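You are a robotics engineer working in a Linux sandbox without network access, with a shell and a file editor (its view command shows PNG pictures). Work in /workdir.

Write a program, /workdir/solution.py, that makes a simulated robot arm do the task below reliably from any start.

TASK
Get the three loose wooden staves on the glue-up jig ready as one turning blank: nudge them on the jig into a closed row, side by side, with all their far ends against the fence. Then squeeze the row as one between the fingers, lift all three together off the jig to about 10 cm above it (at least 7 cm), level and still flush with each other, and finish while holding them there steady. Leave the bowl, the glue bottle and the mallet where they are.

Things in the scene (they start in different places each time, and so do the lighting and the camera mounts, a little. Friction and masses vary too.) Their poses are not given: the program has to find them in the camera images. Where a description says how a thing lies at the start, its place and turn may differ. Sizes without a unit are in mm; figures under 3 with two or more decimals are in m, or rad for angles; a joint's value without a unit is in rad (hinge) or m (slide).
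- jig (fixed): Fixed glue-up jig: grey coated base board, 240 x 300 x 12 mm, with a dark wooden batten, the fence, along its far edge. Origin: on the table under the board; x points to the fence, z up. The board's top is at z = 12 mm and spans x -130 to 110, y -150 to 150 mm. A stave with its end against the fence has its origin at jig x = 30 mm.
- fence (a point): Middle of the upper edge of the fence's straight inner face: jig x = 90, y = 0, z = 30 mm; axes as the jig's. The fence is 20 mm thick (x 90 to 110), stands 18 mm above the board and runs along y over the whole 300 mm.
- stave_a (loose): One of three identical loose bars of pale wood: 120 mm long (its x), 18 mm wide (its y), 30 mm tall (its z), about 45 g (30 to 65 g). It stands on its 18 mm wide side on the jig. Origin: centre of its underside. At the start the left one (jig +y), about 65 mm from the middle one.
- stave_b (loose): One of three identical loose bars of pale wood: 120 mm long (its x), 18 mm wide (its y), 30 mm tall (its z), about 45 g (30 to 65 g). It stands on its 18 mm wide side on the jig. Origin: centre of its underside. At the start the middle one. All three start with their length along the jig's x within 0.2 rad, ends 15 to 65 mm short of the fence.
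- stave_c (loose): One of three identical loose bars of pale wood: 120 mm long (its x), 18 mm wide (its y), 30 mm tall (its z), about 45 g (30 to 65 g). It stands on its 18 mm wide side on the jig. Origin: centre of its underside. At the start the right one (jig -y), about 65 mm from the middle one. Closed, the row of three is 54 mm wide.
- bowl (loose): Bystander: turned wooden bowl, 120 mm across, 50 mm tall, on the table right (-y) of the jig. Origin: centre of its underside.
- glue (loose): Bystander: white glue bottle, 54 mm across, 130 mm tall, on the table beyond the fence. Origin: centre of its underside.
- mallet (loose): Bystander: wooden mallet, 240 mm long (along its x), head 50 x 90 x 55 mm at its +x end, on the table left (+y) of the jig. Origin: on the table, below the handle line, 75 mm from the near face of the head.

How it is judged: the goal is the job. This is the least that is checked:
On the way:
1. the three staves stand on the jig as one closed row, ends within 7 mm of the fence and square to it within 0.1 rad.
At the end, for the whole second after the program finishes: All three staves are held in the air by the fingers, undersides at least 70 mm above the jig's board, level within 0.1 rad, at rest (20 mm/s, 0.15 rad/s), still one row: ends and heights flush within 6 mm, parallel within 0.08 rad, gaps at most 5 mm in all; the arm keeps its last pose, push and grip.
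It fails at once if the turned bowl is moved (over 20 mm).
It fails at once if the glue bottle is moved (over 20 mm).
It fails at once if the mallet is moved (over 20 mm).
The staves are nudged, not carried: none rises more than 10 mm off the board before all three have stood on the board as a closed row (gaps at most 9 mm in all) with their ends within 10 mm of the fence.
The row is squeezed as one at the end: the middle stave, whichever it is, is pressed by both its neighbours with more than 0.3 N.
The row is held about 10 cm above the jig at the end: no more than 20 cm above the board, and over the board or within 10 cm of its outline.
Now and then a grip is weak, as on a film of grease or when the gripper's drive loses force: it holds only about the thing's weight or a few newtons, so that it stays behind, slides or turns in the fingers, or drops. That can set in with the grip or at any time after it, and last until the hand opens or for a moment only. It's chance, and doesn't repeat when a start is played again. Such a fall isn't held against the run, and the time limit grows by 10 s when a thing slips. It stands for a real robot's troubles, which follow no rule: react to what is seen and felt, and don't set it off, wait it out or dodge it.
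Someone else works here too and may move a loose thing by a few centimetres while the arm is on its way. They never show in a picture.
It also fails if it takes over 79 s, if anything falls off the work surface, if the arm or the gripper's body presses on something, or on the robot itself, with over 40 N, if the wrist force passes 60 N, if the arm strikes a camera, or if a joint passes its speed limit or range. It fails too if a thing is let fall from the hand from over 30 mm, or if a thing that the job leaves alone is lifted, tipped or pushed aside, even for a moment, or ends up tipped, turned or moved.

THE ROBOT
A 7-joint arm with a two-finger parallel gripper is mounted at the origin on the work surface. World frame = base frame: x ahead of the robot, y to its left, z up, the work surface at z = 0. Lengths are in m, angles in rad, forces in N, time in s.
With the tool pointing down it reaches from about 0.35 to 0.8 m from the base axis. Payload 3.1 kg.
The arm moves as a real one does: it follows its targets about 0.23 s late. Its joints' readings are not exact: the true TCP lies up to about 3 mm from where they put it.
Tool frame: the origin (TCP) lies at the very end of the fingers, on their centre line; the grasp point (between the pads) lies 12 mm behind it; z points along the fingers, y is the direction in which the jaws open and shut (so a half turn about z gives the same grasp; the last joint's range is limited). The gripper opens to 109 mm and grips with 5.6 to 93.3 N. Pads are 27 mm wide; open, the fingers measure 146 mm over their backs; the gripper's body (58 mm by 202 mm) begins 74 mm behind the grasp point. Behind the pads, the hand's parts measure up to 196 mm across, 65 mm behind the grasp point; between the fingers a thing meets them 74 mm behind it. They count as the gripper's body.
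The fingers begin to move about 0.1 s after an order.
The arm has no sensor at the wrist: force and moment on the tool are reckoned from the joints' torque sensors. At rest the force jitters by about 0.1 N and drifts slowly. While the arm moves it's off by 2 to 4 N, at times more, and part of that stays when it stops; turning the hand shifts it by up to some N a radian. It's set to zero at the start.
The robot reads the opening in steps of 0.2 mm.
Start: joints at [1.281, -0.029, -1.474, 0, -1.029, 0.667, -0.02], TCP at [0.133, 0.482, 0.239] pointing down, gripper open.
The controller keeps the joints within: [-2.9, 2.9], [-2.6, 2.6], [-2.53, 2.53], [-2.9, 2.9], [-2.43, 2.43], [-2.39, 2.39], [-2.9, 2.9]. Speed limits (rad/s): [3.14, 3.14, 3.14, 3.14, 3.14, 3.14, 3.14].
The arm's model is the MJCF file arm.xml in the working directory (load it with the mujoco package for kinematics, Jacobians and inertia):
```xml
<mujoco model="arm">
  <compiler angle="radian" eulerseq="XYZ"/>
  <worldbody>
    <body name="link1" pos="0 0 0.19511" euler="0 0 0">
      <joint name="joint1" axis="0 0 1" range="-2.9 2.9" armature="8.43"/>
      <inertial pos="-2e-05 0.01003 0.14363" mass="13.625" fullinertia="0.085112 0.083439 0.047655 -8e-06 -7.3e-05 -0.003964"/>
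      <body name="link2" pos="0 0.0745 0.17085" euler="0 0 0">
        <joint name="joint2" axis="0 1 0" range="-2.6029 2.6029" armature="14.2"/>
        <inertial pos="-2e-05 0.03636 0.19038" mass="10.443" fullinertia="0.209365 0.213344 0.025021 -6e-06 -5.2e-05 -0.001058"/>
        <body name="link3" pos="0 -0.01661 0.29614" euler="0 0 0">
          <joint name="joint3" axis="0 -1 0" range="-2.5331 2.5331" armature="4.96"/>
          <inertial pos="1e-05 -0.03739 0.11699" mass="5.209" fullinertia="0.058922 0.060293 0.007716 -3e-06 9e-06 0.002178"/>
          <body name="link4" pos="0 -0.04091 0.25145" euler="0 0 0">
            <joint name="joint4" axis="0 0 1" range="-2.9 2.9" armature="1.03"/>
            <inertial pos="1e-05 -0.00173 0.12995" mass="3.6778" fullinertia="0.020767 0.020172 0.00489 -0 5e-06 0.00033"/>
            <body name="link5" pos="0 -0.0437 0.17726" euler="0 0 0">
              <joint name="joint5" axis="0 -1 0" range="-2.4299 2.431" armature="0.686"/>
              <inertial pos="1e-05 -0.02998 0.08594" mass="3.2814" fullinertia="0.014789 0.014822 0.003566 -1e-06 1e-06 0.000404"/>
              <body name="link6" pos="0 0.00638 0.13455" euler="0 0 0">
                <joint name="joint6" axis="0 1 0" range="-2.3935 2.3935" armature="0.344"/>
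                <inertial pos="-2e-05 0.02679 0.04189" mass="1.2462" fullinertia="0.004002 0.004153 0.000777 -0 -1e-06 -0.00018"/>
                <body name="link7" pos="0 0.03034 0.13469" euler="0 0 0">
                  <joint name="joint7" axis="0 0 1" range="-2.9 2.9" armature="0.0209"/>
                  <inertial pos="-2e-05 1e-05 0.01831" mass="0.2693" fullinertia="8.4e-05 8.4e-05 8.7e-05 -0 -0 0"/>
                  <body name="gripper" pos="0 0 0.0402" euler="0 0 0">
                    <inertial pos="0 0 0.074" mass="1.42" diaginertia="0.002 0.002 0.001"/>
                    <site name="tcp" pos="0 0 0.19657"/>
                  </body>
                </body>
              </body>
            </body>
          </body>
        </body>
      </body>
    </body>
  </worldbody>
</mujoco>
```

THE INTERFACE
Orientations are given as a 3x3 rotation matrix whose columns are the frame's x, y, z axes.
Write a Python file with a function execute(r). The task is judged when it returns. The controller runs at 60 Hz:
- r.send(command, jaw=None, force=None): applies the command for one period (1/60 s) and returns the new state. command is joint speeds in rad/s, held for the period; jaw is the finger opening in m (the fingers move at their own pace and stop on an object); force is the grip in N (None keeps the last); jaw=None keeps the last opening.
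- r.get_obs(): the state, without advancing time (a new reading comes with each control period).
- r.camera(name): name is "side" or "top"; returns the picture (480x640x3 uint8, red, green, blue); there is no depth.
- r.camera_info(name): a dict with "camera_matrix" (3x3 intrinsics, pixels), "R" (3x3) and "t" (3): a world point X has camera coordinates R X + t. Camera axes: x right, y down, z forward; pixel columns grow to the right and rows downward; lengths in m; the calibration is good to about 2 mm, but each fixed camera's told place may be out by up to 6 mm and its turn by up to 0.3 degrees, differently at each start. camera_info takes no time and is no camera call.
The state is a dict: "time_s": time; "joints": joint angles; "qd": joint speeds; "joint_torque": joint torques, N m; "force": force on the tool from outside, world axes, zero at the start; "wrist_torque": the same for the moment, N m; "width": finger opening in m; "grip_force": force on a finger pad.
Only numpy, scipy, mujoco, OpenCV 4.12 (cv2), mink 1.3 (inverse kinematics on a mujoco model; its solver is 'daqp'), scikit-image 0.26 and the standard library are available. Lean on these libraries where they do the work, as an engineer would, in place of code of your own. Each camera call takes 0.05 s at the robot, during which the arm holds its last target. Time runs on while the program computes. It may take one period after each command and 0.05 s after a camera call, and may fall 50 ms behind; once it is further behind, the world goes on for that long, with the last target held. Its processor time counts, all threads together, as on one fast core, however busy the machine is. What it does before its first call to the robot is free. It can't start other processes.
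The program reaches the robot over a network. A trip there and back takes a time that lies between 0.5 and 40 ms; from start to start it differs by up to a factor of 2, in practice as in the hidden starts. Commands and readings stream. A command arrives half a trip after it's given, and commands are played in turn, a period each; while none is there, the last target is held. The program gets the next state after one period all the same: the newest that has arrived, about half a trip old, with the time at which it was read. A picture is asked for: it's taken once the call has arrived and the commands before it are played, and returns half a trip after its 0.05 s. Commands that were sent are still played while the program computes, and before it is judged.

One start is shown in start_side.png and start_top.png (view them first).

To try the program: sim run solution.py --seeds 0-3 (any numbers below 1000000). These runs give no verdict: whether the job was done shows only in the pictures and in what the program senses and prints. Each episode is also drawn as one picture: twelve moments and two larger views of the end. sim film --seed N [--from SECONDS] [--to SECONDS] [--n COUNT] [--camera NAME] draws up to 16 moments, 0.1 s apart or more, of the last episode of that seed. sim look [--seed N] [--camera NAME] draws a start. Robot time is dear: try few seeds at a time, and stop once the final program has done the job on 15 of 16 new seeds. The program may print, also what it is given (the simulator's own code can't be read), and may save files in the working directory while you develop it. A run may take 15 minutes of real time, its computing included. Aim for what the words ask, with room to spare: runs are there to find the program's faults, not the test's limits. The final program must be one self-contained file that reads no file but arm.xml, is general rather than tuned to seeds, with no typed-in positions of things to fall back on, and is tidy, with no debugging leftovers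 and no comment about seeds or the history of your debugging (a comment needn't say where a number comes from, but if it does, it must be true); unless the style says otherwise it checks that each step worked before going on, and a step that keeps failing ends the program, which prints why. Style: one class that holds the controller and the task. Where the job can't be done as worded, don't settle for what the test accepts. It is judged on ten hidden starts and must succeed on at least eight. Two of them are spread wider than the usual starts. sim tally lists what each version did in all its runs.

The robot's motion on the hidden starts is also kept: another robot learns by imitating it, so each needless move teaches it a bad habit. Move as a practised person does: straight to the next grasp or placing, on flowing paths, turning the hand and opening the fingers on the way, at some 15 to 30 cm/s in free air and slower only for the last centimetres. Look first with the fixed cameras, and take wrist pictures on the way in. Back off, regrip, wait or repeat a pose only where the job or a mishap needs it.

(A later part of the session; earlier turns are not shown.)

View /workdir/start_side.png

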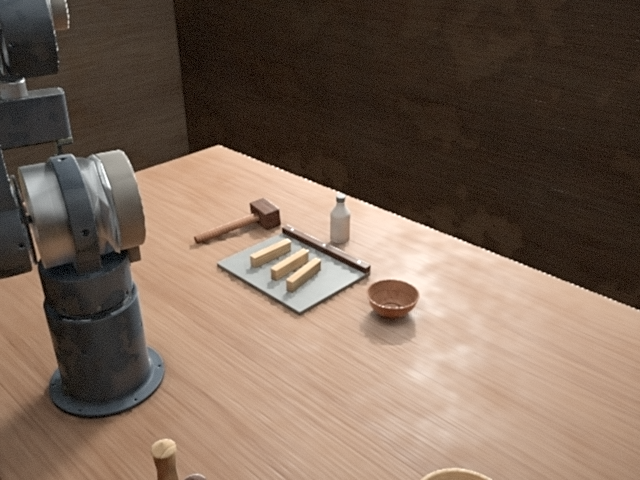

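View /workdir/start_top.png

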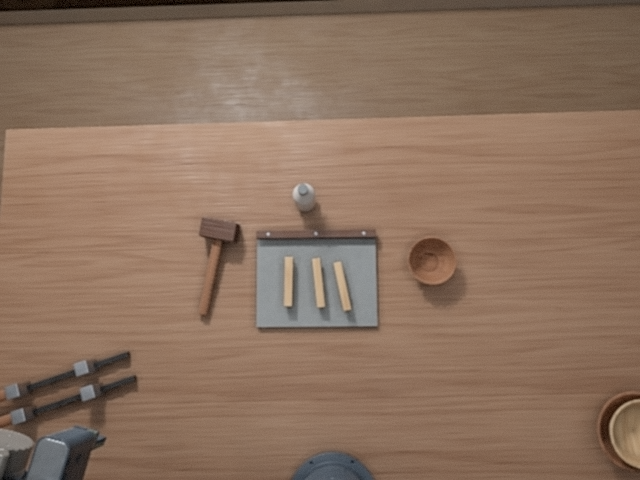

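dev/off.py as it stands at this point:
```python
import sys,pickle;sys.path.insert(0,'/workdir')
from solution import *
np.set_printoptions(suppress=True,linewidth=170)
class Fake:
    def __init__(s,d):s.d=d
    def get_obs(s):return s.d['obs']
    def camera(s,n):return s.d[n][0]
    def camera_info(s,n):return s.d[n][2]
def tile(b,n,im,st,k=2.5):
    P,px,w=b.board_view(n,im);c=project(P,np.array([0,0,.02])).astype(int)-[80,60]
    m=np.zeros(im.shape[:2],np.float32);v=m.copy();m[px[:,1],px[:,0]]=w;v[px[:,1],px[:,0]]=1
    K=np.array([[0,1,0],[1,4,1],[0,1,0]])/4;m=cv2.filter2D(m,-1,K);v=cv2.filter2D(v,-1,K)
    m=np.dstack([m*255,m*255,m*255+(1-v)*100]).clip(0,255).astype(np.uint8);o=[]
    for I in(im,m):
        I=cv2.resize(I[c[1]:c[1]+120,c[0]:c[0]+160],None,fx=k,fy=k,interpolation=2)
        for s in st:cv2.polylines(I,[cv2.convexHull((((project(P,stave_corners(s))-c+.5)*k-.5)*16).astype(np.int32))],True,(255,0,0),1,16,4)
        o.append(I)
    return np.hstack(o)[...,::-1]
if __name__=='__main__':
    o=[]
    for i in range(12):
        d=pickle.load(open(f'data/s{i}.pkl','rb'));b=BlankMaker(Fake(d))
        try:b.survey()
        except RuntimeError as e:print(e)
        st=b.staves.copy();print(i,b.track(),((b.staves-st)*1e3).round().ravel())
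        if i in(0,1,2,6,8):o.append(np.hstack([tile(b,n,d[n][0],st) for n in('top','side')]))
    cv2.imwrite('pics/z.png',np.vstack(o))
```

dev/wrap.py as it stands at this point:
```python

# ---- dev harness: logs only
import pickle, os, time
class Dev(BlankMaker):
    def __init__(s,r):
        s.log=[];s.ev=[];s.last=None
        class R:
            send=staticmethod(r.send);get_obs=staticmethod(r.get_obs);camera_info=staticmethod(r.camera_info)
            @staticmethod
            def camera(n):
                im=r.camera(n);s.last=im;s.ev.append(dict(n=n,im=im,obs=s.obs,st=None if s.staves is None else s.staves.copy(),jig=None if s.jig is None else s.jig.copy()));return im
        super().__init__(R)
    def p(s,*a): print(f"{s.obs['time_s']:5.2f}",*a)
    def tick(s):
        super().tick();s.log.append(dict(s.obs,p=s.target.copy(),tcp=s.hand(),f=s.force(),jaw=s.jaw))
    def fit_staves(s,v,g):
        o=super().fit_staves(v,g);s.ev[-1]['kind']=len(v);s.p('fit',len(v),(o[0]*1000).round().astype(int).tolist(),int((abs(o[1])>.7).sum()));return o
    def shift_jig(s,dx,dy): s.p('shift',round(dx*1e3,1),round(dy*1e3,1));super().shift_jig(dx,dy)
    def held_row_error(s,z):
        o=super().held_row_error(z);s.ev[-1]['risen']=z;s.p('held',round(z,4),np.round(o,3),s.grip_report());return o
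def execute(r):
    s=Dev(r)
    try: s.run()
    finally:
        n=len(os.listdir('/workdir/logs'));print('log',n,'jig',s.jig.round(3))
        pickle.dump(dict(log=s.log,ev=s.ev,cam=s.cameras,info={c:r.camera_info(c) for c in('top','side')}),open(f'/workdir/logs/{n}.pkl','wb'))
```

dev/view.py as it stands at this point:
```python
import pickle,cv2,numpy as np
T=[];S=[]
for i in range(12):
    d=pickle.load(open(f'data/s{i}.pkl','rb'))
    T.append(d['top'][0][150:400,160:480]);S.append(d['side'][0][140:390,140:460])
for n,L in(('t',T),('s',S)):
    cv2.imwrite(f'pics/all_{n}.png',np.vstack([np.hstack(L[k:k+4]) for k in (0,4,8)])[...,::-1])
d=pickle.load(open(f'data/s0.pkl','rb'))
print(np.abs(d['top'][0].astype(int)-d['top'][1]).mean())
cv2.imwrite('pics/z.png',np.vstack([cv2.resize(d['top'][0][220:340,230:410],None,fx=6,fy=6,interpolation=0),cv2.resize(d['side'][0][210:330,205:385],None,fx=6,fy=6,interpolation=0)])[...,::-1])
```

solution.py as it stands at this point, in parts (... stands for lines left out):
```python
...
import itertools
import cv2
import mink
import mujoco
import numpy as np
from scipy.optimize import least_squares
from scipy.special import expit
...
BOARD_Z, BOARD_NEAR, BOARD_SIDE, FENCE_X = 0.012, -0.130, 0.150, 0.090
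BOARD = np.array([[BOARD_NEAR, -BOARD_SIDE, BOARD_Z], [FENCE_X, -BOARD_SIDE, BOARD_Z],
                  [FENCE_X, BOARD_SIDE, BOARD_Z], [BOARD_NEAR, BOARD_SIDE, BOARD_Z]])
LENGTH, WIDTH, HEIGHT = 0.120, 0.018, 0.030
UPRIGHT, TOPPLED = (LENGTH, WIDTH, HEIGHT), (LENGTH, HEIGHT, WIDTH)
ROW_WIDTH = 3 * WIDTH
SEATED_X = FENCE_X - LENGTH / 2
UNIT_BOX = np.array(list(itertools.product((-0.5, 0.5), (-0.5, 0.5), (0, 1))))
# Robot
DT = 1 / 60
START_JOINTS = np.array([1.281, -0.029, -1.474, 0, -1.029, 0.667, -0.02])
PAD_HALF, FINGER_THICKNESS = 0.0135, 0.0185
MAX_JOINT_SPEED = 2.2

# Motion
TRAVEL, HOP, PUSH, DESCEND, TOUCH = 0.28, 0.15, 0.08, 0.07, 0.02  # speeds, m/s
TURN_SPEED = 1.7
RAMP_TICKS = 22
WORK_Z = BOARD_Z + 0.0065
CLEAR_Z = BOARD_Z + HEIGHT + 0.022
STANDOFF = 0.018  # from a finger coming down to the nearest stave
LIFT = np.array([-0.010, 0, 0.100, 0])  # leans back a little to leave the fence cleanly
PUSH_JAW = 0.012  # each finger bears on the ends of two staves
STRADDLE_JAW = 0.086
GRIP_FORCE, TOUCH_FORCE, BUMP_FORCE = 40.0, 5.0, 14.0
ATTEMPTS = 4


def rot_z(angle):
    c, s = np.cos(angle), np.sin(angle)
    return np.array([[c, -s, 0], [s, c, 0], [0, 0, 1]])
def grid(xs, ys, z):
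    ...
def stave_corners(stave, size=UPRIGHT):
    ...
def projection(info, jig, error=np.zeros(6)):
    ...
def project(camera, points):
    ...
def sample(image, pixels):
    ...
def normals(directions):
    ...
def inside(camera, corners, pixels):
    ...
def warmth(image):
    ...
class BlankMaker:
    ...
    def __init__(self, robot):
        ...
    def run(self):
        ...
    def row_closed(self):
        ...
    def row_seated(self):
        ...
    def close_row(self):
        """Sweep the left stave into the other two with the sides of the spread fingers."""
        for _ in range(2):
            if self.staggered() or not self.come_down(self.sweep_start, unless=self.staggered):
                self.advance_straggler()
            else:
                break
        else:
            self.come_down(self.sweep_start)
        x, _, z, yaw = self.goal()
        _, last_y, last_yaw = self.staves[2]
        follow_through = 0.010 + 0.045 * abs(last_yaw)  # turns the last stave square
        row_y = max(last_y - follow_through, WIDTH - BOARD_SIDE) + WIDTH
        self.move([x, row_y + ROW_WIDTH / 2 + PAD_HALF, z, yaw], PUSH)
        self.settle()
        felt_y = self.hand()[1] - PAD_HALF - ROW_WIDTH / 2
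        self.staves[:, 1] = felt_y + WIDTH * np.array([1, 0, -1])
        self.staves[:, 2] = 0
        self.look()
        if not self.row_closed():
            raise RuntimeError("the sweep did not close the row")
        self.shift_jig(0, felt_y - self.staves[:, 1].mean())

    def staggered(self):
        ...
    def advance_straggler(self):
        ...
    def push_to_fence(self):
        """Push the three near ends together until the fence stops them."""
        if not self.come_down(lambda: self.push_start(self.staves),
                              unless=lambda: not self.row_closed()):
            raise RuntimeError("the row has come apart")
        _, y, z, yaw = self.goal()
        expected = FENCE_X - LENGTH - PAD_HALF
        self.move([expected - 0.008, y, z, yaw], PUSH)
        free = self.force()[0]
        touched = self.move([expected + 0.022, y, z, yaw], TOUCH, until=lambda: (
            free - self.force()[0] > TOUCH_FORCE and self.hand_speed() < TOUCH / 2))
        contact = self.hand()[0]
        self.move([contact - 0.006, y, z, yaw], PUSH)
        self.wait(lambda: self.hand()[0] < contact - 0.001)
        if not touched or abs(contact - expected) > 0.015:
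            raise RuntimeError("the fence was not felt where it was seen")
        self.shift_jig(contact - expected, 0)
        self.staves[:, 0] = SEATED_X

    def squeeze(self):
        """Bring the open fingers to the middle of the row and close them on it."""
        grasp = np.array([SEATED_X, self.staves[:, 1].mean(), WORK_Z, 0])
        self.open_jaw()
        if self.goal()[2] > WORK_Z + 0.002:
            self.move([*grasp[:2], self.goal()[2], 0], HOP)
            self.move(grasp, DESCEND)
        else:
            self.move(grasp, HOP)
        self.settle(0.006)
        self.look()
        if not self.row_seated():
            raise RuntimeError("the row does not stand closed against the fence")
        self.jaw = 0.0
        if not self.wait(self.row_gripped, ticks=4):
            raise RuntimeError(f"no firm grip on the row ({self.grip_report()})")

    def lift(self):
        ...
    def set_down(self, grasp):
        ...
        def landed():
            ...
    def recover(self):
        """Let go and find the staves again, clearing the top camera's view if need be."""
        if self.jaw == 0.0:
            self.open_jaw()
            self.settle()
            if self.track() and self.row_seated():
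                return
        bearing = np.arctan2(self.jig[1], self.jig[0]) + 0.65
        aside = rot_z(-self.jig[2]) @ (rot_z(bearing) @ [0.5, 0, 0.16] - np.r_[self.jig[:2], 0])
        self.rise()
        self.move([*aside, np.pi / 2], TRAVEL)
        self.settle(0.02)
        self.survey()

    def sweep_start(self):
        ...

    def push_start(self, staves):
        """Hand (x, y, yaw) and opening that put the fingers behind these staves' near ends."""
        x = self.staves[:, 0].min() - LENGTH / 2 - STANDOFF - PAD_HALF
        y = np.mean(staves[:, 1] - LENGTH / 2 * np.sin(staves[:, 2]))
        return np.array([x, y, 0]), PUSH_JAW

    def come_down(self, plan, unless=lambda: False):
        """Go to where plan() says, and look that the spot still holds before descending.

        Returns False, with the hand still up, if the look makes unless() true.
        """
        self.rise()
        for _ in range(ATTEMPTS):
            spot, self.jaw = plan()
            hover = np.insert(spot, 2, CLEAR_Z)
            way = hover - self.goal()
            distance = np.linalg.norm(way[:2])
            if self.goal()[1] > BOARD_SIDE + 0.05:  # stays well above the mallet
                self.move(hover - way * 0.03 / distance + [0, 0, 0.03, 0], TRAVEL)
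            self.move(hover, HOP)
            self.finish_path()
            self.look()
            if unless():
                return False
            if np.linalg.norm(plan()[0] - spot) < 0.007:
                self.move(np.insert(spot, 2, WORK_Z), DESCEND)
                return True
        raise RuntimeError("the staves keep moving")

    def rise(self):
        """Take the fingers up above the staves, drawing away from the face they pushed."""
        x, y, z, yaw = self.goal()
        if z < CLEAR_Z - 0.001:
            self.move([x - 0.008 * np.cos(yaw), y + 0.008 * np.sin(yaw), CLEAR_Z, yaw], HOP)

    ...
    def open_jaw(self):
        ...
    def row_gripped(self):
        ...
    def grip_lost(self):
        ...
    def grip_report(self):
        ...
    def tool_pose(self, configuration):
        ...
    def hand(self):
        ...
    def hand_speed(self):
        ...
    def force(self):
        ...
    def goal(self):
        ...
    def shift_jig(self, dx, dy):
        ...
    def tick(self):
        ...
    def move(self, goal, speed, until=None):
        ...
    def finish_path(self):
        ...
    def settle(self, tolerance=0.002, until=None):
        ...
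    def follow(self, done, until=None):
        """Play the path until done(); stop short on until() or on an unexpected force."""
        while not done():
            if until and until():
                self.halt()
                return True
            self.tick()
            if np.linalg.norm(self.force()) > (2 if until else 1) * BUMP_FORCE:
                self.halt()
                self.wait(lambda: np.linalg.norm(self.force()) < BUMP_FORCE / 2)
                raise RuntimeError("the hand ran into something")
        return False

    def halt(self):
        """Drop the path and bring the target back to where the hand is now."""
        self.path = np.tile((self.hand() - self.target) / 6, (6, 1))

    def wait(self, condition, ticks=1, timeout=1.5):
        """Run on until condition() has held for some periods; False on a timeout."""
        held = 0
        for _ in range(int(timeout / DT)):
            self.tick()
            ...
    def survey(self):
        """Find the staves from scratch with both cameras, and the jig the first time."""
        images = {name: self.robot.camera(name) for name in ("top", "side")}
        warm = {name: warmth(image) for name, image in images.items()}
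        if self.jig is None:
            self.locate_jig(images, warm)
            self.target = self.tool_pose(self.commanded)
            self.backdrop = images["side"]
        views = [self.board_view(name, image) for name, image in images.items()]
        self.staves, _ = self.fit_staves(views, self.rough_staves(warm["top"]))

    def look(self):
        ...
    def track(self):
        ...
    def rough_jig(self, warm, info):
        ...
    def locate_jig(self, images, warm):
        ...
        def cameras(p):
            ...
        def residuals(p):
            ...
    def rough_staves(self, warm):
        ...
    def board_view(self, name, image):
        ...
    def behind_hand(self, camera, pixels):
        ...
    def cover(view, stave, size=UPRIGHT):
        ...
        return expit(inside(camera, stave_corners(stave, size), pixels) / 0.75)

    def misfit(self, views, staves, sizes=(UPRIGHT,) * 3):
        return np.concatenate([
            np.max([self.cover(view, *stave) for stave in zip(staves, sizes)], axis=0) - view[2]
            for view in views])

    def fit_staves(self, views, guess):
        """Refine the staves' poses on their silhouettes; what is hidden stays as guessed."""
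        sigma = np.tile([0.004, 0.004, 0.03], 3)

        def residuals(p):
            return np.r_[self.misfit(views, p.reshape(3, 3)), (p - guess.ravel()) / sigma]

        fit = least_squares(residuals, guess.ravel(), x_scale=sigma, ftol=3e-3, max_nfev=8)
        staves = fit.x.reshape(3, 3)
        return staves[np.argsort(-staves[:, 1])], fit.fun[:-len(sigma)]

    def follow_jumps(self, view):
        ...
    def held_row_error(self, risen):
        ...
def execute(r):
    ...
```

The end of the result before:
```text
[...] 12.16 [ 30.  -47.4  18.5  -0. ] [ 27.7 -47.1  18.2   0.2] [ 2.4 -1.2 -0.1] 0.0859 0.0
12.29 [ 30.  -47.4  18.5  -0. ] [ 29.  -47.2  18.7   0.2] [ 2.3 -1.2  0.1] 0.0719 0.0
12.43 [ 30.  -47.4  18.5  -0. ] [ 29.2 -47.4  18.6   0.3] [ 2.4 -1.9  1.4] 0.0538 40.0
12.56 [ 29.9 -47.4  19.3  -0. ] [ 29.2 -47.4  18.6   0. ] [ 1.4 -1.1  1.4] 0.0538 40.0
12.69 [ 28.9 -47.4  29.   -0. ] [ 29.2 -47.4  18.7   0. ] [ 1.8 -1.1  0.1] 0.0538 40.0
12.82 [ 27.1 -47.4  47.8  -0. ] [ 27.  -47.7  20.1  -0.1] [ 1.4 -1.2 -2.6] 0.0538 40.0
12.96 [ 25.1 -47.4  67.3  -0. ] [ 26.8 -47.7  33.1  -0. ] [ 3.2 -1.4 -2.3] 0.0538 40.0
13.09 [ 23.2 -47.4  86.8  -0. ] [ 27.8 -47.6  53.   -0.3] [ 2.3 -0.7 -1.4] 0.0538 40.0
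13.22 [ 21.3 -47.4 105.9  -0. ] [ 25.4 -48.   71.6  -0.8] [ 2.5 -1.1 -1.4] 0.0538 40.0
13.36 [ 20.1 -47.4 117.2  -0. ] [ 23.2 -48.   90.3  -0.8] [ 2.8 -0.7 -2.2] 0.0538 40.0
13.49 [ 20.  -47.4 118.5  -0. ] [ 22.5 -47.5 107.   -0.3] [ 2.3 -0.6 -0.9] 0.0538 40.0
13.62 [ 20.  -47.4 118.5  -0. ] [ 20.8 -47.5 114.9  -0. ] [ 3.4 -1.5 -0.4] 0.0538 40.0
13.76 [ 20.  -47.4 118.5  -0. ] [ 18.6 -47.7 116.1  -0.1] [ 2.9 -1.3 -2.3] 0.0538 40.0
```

```bash
cd /workdir; cat > dev/ev.py <<'E'
from off import *
rows=[]
for a in sys.argv[1:]:
    n,ks=a.split(':');D=pickle.load(open(f'logs/{n}.pkl','rb'))
    for k in ks.split(','):
        e=D['ev'][int(k)];c=project(D['cam'][e['n']],np.array([.02,-.04,.03+e.get('risen',0)])).astype(int)-[50,42]
        I=cv2.resize(e['im'][c[1]:c[1]+84,c[0]:c[0]+100],None,fx=4,fy=4,interpolation=2)[...,::-1].copy();cv2.putText(I,f"{n} {e['obs']['time_s']:.1f}",(3,18),0,.6,(0,255,255),2);rows.append(I)
while len(rows)%4:rows.append(rows[0]*0)
cv2.imwrite('pics/z.png',np.vstack([np.hstack(rows[k:k+4]) for k in range(0,len(rows),4)]))
E
python dev/ev.py 7:3,5,6,-1 5:5 6:5 4:-2 8:-2 9:-2,-1 11:-2,-1 10:-2,-1 3:-2,-1
```

View /workdir/pics/z.png

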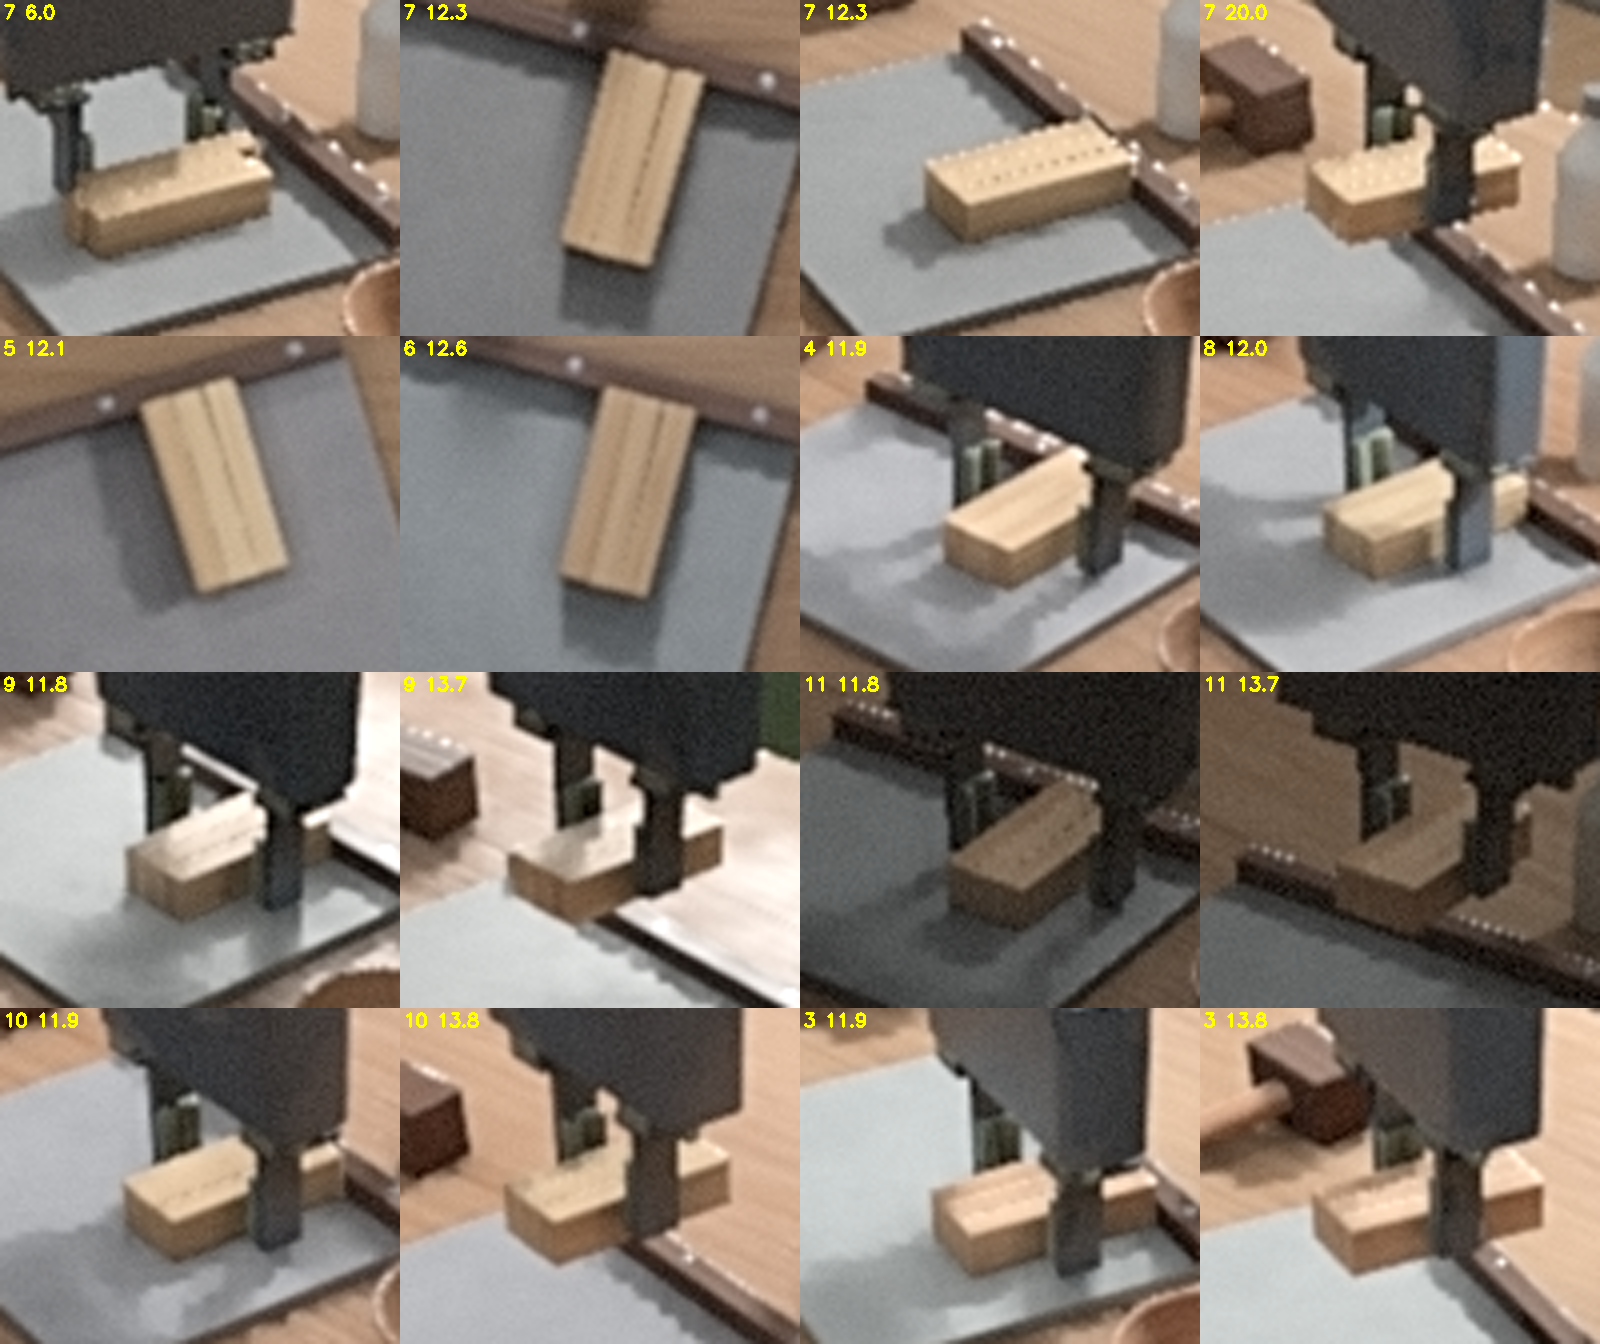

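```bash
cd /workdir; cat > dev/ed.py <<'E'
def edit(*pairs):
    s=open('/workdir/solution.py').read()
    for a,b in zip(pairs[::2],pairs[1::2]):
        assert s.count(a)==1,(s.count(a),a)
        s=s.replace(a,b)
    open('/workdir/solution.py','w').write(s)
E
PYTHONPATH=dev python - <<'E'
from ed import edit
edit('''        for _ in range(2):
            if self.staggered() or not self.come_down(self.sweep_start, unless=self.staggered):
                self.advance_straggler()
            else:
                break
        else:
            self.come_down(self.sweep_start)
''','''        for _ in range(ATTEMPTS):
            if not self.staggered() and self.come_down(self.sweep_start, unless=self.staggered):
                break
            self.advance_straggler()
        else:
            raise RuntimeError("the staves could not be brought abreast")
''',
'''        self.move([contact - 0.006, y, z, yaw], PUSH)
''','''        self.halt(at=[contact - 0.005, y, z, yaw])
''',
'''    def halt(self):
        """Drop the path and bring the target back to where the hand is now."""
        self.path = np.tile((self.hand() - self.target) / 6, (6, 1))
''','''    def halt(self, at):
        """Drop the path and quickly take the target, which runs ahead of the hand, back."""
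        self.path = np.tile((at - self.target) / 7, (7, 1))
''',
'''                self.halt()
                return True''','''                self.halt(at=self.hand())
                return True''',
'''                self.halt()
                self.wait''','''                self.halt(at=self.hand())
                self.wait''',
'''            self.move([x - 0.008 * np.cos(yaw), y + 0.008 * np.sin(yaw), CLEAR_Z, yaw], HOP)
''','''            x, y = x - 0.006 * np.cos(yaw), y + 0.006 * np.sin(yaw)
            self.move([x, y, z, yaw], PUSH)
            self.move([x, y, CLEAR_Z, yaw], HOP)
''',
'''        grasp = np.array([SEATED_X, self.staves[:, 1].mean(), WORK_Z, 0])
        self.open_jaw()
        if self.goal()[2] > WORK_Z + 0.002:
            self.move([*grasp[:2], self.goal()[2], 0], HOP)
            self.move(grasp, DESCEND)
        else:
            self.move(grasp, HOP)
''','''        if self.goal()[2] > CLEAR_Z:
            self.come_down(self.grasp_start)
        else:
            self.open_jaw()
            self.move(np.insert(self.grasp_start()[0], 2, WORK_Z), HOP)
''',
'''    def come_down(''','''    def grasp_start(self):
        """Hand (x, y, yaw) and opening that put the fingers astride the seated row."""
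        return np.array([SEATED_X, self.staves[:, 1].mean(), 0]), STRADDLE_JAW

    def come_down(''',
'GRIP_FORCE, TOUCH_FORCE, BUMP_FORCE = 40.0, 5.0, 14.0','GRIP_FORCE, TOUCH_FORCE, BUMP_FORCE = 40.0, 4.0, 14.0',
'0.07, 0.02  #','0.07, 0.018  #',
'self.fit_staves(views, self.rough_staves(warm["top"]))','self.fit_staves(views, self.rough_staves(warm["top"]), doubt=4)',
'def fit_staves(self, views, guess):','def fit_staves(self, views, guess, doubt=1):',
'sigma = np.tile([0.004, 0.004, 0.03], 3)','sigma = doubt * np.tile([0.004, 0.004, 0.04], 3)',
'if self.track() and self.row_seated():','if self.track() and self.row_closed():')
E
sed -i 's/def fit_staves(s,v,g):/def fit_staves(s,v,g,**k):/; s/fit_staves(v,g);/fit_staves(v,g,**k);/' dev/wrap.py
cat > dev/inject.py <<'E'
_D=Dev
class Dev(_D):
    fired=0;first=True
    def survey(s):
        super().survey()
        if s.first:
            s.first=False;s.g=np.random.default_rng(int(s.backdrop.sum()));i=s.g.integers(3);a=s.g.uniform(0,6.28)
            s.staves[i,:2]+=.03*np.array([np.cos(a),np.sin(a)]);s.zdrop=s.g.choice(ZS);s.p('belief off',i,round(a,1),'drop at',s.zdrop)
    def tick(s):
        if s.jaw==0 and s.fired<12 and (s.fired or s.target[2]>s.zdrop):
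            s.fired+=1;s.jaw=.055;super().tick();s.jaw=0.
        else: super().tick()
E
(cat solution.py dev/wrap.py dev/inject.py; echo "ZS=[.025,.08,.118,.118]") > dev/inj.py; sim run dev/inj.py --seeds 20-25
```

```text
seed 20: ran (32.58 s, 0.16 s of it while the program computed)
  peaks (forces smoothed over 0.04 s; joint_speed as a share of its limit): {'wrist_N': 12.31, 'joint_speed': 0.49}
  printed:
     0.00 fit 2 [[-13, 58, 186], [0, 0, -97], [-19, -72, 129]] 0
     0.00 belief off 2 5.1 drop at 0.08
     2.74 fit 1 [[-13, 58, 192], [1, 1, -100], [-15, -68, 137]] 0
     5.71 fit 1 [[-13, -49, 6], [0, -65, 1], [-17, -83, 5]] 0
     5.71 shift 0.0 0.7
     7.48 fit 1 [[-13, -51, 15], [0, -65, 1], [-17, -84, 4]] 0
    10.47 shift 2.1 0.0
    11.93 fit 1 [[31, -50, 19], [30, -65, 1], [30, -83, 2]] 0
    Attempt 1 stopped at 13.3 s: the grip gave way (54.1 mm, 5.3 N).
    13.77 fit 1 [[22, -3, 19], [28, -63, -2], [25, -89, -21]] 0
    15.67 fit 2 [[22, 2, 83], [25, -65, -1], [22, -93, -69]] 63
    17.46 fit 1 [[21, -1, 70], [26, -63, 1], [23, -90, -68]] 0
    19.91 fit 1 [[24, -82, -7], [24, -102, 0], [25, -113, -1]] 0
    19.91 shift 0.0 15.3
    21.69 fit 1 [[22, -80, -22], [24, -102, 0], [25, -114, -1]] 0
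    23.98 shift -0.1 0.0
    25.45 fit 1 [[29, -78, -34], [30, -101, -3], [31, -115, 3]] 0
    Attempt 2 stopped at 27.0 s: no firm grip on the row (65.8 mm, 40.0 N).
    27.05 fit 1 [[27, -76, -44], [30, -100, -6], [32, -111, -11]] 0
    27.55 fit 1 [[26, -74, -50], [30, -100, -10], [32, -108, -16]] 0
    Attempt 3 stopped at 29.1 s: no firm grip on the row (65.8 mm, 40.0 N).
    29.14 fit 1 [[26, -73, -57], [30, -99, -13], [33, -106, -21]] 0
    29.64 fit 1 [[26, -72, -58], [30, -98, -18], [33, -104, -20]] 0
    Attempt 4 stopped at 31.2 s: no firm grip on the row (65.8 mm, 40.0 N).
    Giving up: no firm grip on the row (65.8 mm, 40.0 N).
    log 14 jig [0.497 0.03  0.02 ]
seed 21: ran (30.5 s, 0.23 s of it while the program computed)
  peaks (forces smoothed over 0.04 s; joint_speed as a share of its limit): {'wrist_N': 10.32, 'joint_speed': 0.51}
  printed:
     0.00 fit 2 [[-3, 73, -163], [12, 3, 72], [13, -70, 90]] 2
     0.00 belief off 0 6.3 drop at 0.08
     3.16 fit 1 [[-3, 72, -165], [13, 5, 65], [14, -67, 93]] 1
     6.25 fit 1 [[-1, -45, -1], [12, -62, 0], [13, -78, 4]] 0
     6.25 shift 0.0 0.1
     8.03 fit 1 [[0, -45, 6], [12, -62, 0], [13, -78, 7]] 0
    10.62 shift -0.6 0.0
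    12.08 fit 1 [[31, -45, 10], [31, -62, 0], [31, -79, 9]] 0
    Attempt 1 stopped at 13.4 s: the grip gave way (54.1 mm, 4.9 N).
    13.88 fit 1 [[22, -28, 13], [26, -78, 3], [22, -119, -19]] 0
    15.85 fit 2 [[21, -28, 3], [21, -88, -16], [22, -118, -25]] 172
    17.88 fit 1 [[21, -29, 4], [21, -87, -27], [22, -119, -31]] 0
    20.23 fit 1 [[22, -95, 5], [22, -111, -2], [23, -138, 1]] 0
    Attempt 2 stopped at 20.2 s: the sweep did not close the row.
    22.59 fit 2 [[21, -96, 7], [23, -116, 16], [22, -135, 13]] 0
    24.83 fit 1 [[22, -94, 8], [24, -116, 15], [23, -138, 14]] 0
    Attempt 3 stopped at 24.8 s: the row has come apart.
    26.82 fit 2 [[21, -96, 6], [23, -116, 16], [22, -135, 13]] 0
    29.05 fit 1 [[22, -94, 8], [24, -116, 15], [23, -138, 14]] 0
    Attempt 4 stopped at 29.1 s: the row has come apart.
    Giving up: the row has come apart.
    log 13 jig [ 0.557 -0.049 -0.288]
seed 22: ran (12.48 s, 0.12 s of it while the program computed)
  peaks (forces smoothed over 0.04 s; joint_speed as a share of its limit): {'wrist_N': 1.9, 'joint_speed': 0.28}
  printed:
     0.00 fit 2 [[-11, 73, 145], [-31, 0, -195], [-11, -69, 123]] 38
     0.00 belief off 0 4.7 drop at 0.118
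     2.78 fit 1 [[-16, 68, 154], [-33, -1, -221], [-12, -70, 120]] 43
    Attempt 1 stopped at 2.8 s: the staves are not where they should be.
     4.11 fit 2 [[-12, 73, 145], [-31, 0, -192], [-11, -69, 124]] 40
     5.61 fit 1 [[-13, 70, 151], [-33, -1, -217], [-12, -70, 121]] 49
    Attempt 2 stopped at 5.6 s: the staves are not where they should be.
     6.86 fit 2 [[-11, 73, 145], [-31, 0, -192], [-11, -69, 124]] 40
     8.35 fit 1 [[-13, 70, 150], [-33, -1, -217], [-12, -70, 121]] 49
    Attempt 3 stopped at 8.3 s: the staves are not where they should be.
     9.58 fit 2 [[-12, 73, 145], [-31, 0, -192], [-11, -69, 124]] 39
    11.08 fit 1 [[-13, 70, 150], [-33, -1, -216], [-12, -70, 120]] 49
    Attempt 4 stopped at 11.1 s: the staves are not where they should be.
    Giving up: the staves are not where they should be.
    log 12 jig [ 0.463 -0.021  0.106]
seed 23: ran (35.32 s, 0.18 s of it while the program computed)
  peaks (forces smoothed over 0.04 s; joint_speed as a share of its limit): {'wrist_N': 14.26, 'joint_speed': 0.54}
  printed:
     0.00 fit 2 [[-2, 72, -120], [0, -1, -60], [-30, -65, -43]] 0
     0.00 belief off 2 4.9 drop at 0.118
     2.94 fit 1 [[-2, 70, -121], [0, 0, -55], [-28, -61, -34]] 0
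     5.90 fit 1 [[-2, -38, 5], [0, -53, 0], [-28, -71, 5]] 0
     5.90 shift 0.0 1.4
     7.67 fit 1 [[-1, -39, 10], [1, -53, -2], [-27, -73, 13]] 0
    10.75 shift 2.5 0.0
    12.20 fit 1 [[31, -40, 15], [30, -53, -2], [31, -73, 14]] 0
    Attempt 1 stopped at 14.2 s: the grip gave way (54.1 mm, 7.9 N).
    14.71 fit 1 [[21, 26, 4], [26, -46, -22], [28, -74, 13]] 0
    16.72 fit 2 [[22, 39, 79], [25, -46, -150], [22, -76, -14]] 40
    19.70 fit 1 [[20, 31, 78], [26, -43, -150], [23, -74, -9]] 0
    20.21 fit 1 [[20, 30, 84], [27, -42, -148], [23, -74, -6]] 0
    22.77 fit 1 [[25, -68, 9], [24, -83, 1], [24, -94, 5]] 0
    22.77 shift 0.0 16.7
    24.54 fit 1 [[23, -67, 3], [24, -83, 1], [24, -95, 11]] 0
    26.80 shift 0.1 0.0
    28.25 fit 1 [[28, -66, 0], [31, -83, 1], [31, -96, 10]] 0
    Attempt 2 stopped at 29.8 s: no firm grip on the row (65.8 mm, 40.0 N).
    29.84 fit 1 [[27, -64, -9], [31, -83, 1], [31, -91, -4]] 0
    30.32 fit 1 [[26, -63, -14], [31, -83, 2], [32, -89, -10]] 0
    Attempt 3 stopped at 31.9 s: no firm grip on the row (65.8 mm, 40.0 N).
    31.91 fit 1 [[26, -62, -19], [32, -83, 2], [32, -87, -15]] 0
    32.38 fit 1 [[26, -61, -22], [32, -83, 2], [32, -87, -16]] 0
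    Attempt 4 stopped at 34.0 s: no firm grip on the row (65.8 mm, 40.0 N).
    Giving up: no firm grip on the row (65.8 mm, 40.0 N).
    log 15 jig [ 0.617  0.13  -0.272]
seed 24: ran (32.91 s, 0.17 s of it while the program computed)
  peaks (forces smoothed over 0.04 s; joint_speed as a share of its limit): {'wrist_N': 12.09, 'joint_speed': 0.5}
  printed:
     0.00 fit 2 [[-6, 67, -169], [2, 7, -37], [12, -73, 43]] 0
     0.00 belief off 0 2.7 drop at 0.08
     2.55 fit 1 [[-4, 67, -173], [3, 9, -32], [13, -70, 52]] 0
     3.22 fit 1 [[-4, 67, -177], [4, 9, -30], [13, -70, 55]] 0
     6.24 fit 1 [[-4, -44, 1], [4, -62, 1], [13, -75, 5]] 0
     6.24 shift 0.0 -1.8
     8.03 fit 1 [[-2, -43, 9], [4, -62, 2], [13, -75, 8]] 0
    10.93 shift 4.2 0.0
    12.43 fit 1 [[32, -42, 13], [31, -63, 3], [31, -75, 6]] 0
    Attempt 1 stopped at 13.8 s: the grip gave way (54.3 mm, 0.0 N).
    14.28 fit 1 [[25, -9, -11], [31, -43, 17], [29, -75, -5]] 0
    16.18 fit 2 [[27, -4, -20], [25, -55, -92], [25, -77, -45]] 24
    18.02 fit 1 [[25, -8, -21], [26, -55, -93], [26, -76, -39]] 0
    20.12 fit 1 [[26, -67, -3], [26, -85, 0], [25, -93, 3]] 0
    20.12 shift 0.0 14.4
    21.89 fit 1 [[26, -64, -12], [26, -86, 1], [25, -95, 4]] 0
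    24.26 shift -0.0 0.0
    25.76 fit 1 [[29, -61, -24], [31, -86, 2], [31, -96, 9]] 0
    Attempt 2 stopped at 27.3 s: no firm grip on the row (65.8 mm, 40.0 N).
    27.36 fit 1 [[27, -59, -38], [31, -85, -1], [32, -93, -1]] 0
    27.86 fit 1 [[27, -57, -44], [31, -85, -3], [32, -89, -7]] 0
    Attempt 3 stopped at 29.4 s: no firm grip on the row (65.8 mm, 40.0 N).
    29.46 fit 1 [[26, -56, -52], [31, -84, -8], [33, -89, -7]] 0
    29.95 fit 1 [[26, -55, -55], [31, -83, -12], [33, -87, -8]] 0
    Attempt 4 stopped at 31.5 s: no firm grip on the row (65.8 mm, 40.0 N).
    Giving up: no firm grip on the row (65.8 mm, 40.0 N).
    log 16 jig [0.512 0.083 0.008]
seed 25: ran (41.83 s, 0.16 s of it while the program computed)
  peaks (forces smoothed over 0.04 s; joint_speed as a share of its limit): {'wrist_N': 11.55, 'joint_speed': 0.5}
  printed:
     0.00 fit 2 [[-32, 60, 108], [-27, -4, 163], [-17, -59, 10]] 0
     0.00 belief off 2 4.7 drop at 0.08
     3.08 fit 1 [[-32, 60, 108], [-27, -3, 150], [-17, -56, 5]] 0
     5.81 fit 1 [[-32, -28, -1], [-27, -47, 0], [-16, -65, 4]] 0
     5.81 shift 0.0 -0.2
     7.59 fit 1 [[-31, -29, 1], [-26, -47, 0], [-16, -66, 7]] 0
    10.69 shift 2.8 0.0
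    12.14 fit 1 [[31, -29, 8], [30, -47, 0], [31, -67, 2]] 0
    Attempt 1 stopped at 13.5 s: the grip gave way (54.1 mm, 8.0 N).
    13.93 fit 1 [[26, 2, -16], [26, -44, -10], [25, -75, -7]] 0
    15.92 fit 2 [[27, 6, -121], [23, -43, -14], [21, -75, 2]] 90
    17.84 fit 1 [[26, 2, -111], [23, -42, -17], [21, -75, -7]] 0
    20.10 fit 1 [[27, -52, 14], [25, -66, 3], [21, -96, -8]] 0
    Attempt 2 stopped at 20.1 s: the sweep did not close the row.
    22.39 fit 2 [[28, -53, 60], [25, -74, 61], [22, -97, 30]] 3
    24.50 fit 1 [[24, -61, 51], [25, -74, 60], [22, -98, 16]] 0
    25.02 fit 1 [[24, -61, 44], [25, -74, 60], [22, -98, 6]] 0
    26.66 fit 1 [[26, -75, 15], [22, -107, -1], [21, -120, -6]] 0
    Attempt 3 stopped at 26.7 s: the sweep did not close the row.
    29.02 fit 2 [[28, -75, 61], [25, -96, 56], [21, -120, 29]] 5
    31.20 fit 1 [[24, -83, 49], [25, -97, 56], [21, -121, 15]] 0
    31.71 fit 1 [[23, -84, 41], [24, -97, 56], [21, -121, 7]] 0
    33.37 fit 1 [[25, -98, 14], [20, -130, 0], [23, -138, 0]] 0
    33.37 shift 0.0 10.1
    35.15 fit 1 [[26, -103, 13], [21, -131, 2], [23, -139, 0]] 0
    37.43 shift -0.2 0.0
    38.88 fit 1 [[29, -103, 2], [30, -130, -1], [30, -139, 1]] 0
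    Attempt 4 stopped at 40.5 s: no firm grip on the row (65.8 mm, 40.0 N).
    Giving up: no firm grip on the row (65.8 mm, 40.0 N).
    log 17 jig [ 0.59  -0.04  -0.091]
seed 20 drawn, picture: /workdir/pics/film_30_20.png
seed 21 drawn, picture: /workdir/pics/film_30_21.png
seed 22 drawn, picture: /workdir/pics/film_30_22.png
seed 23 drawn, picture: /workdir/pics/film_30_23.png
seed 24 drawn, picture: /workdir/pics/film_30_24.png
seed 25 drawn, picture: /workdir/pics/film_30_25.png
6 run
```

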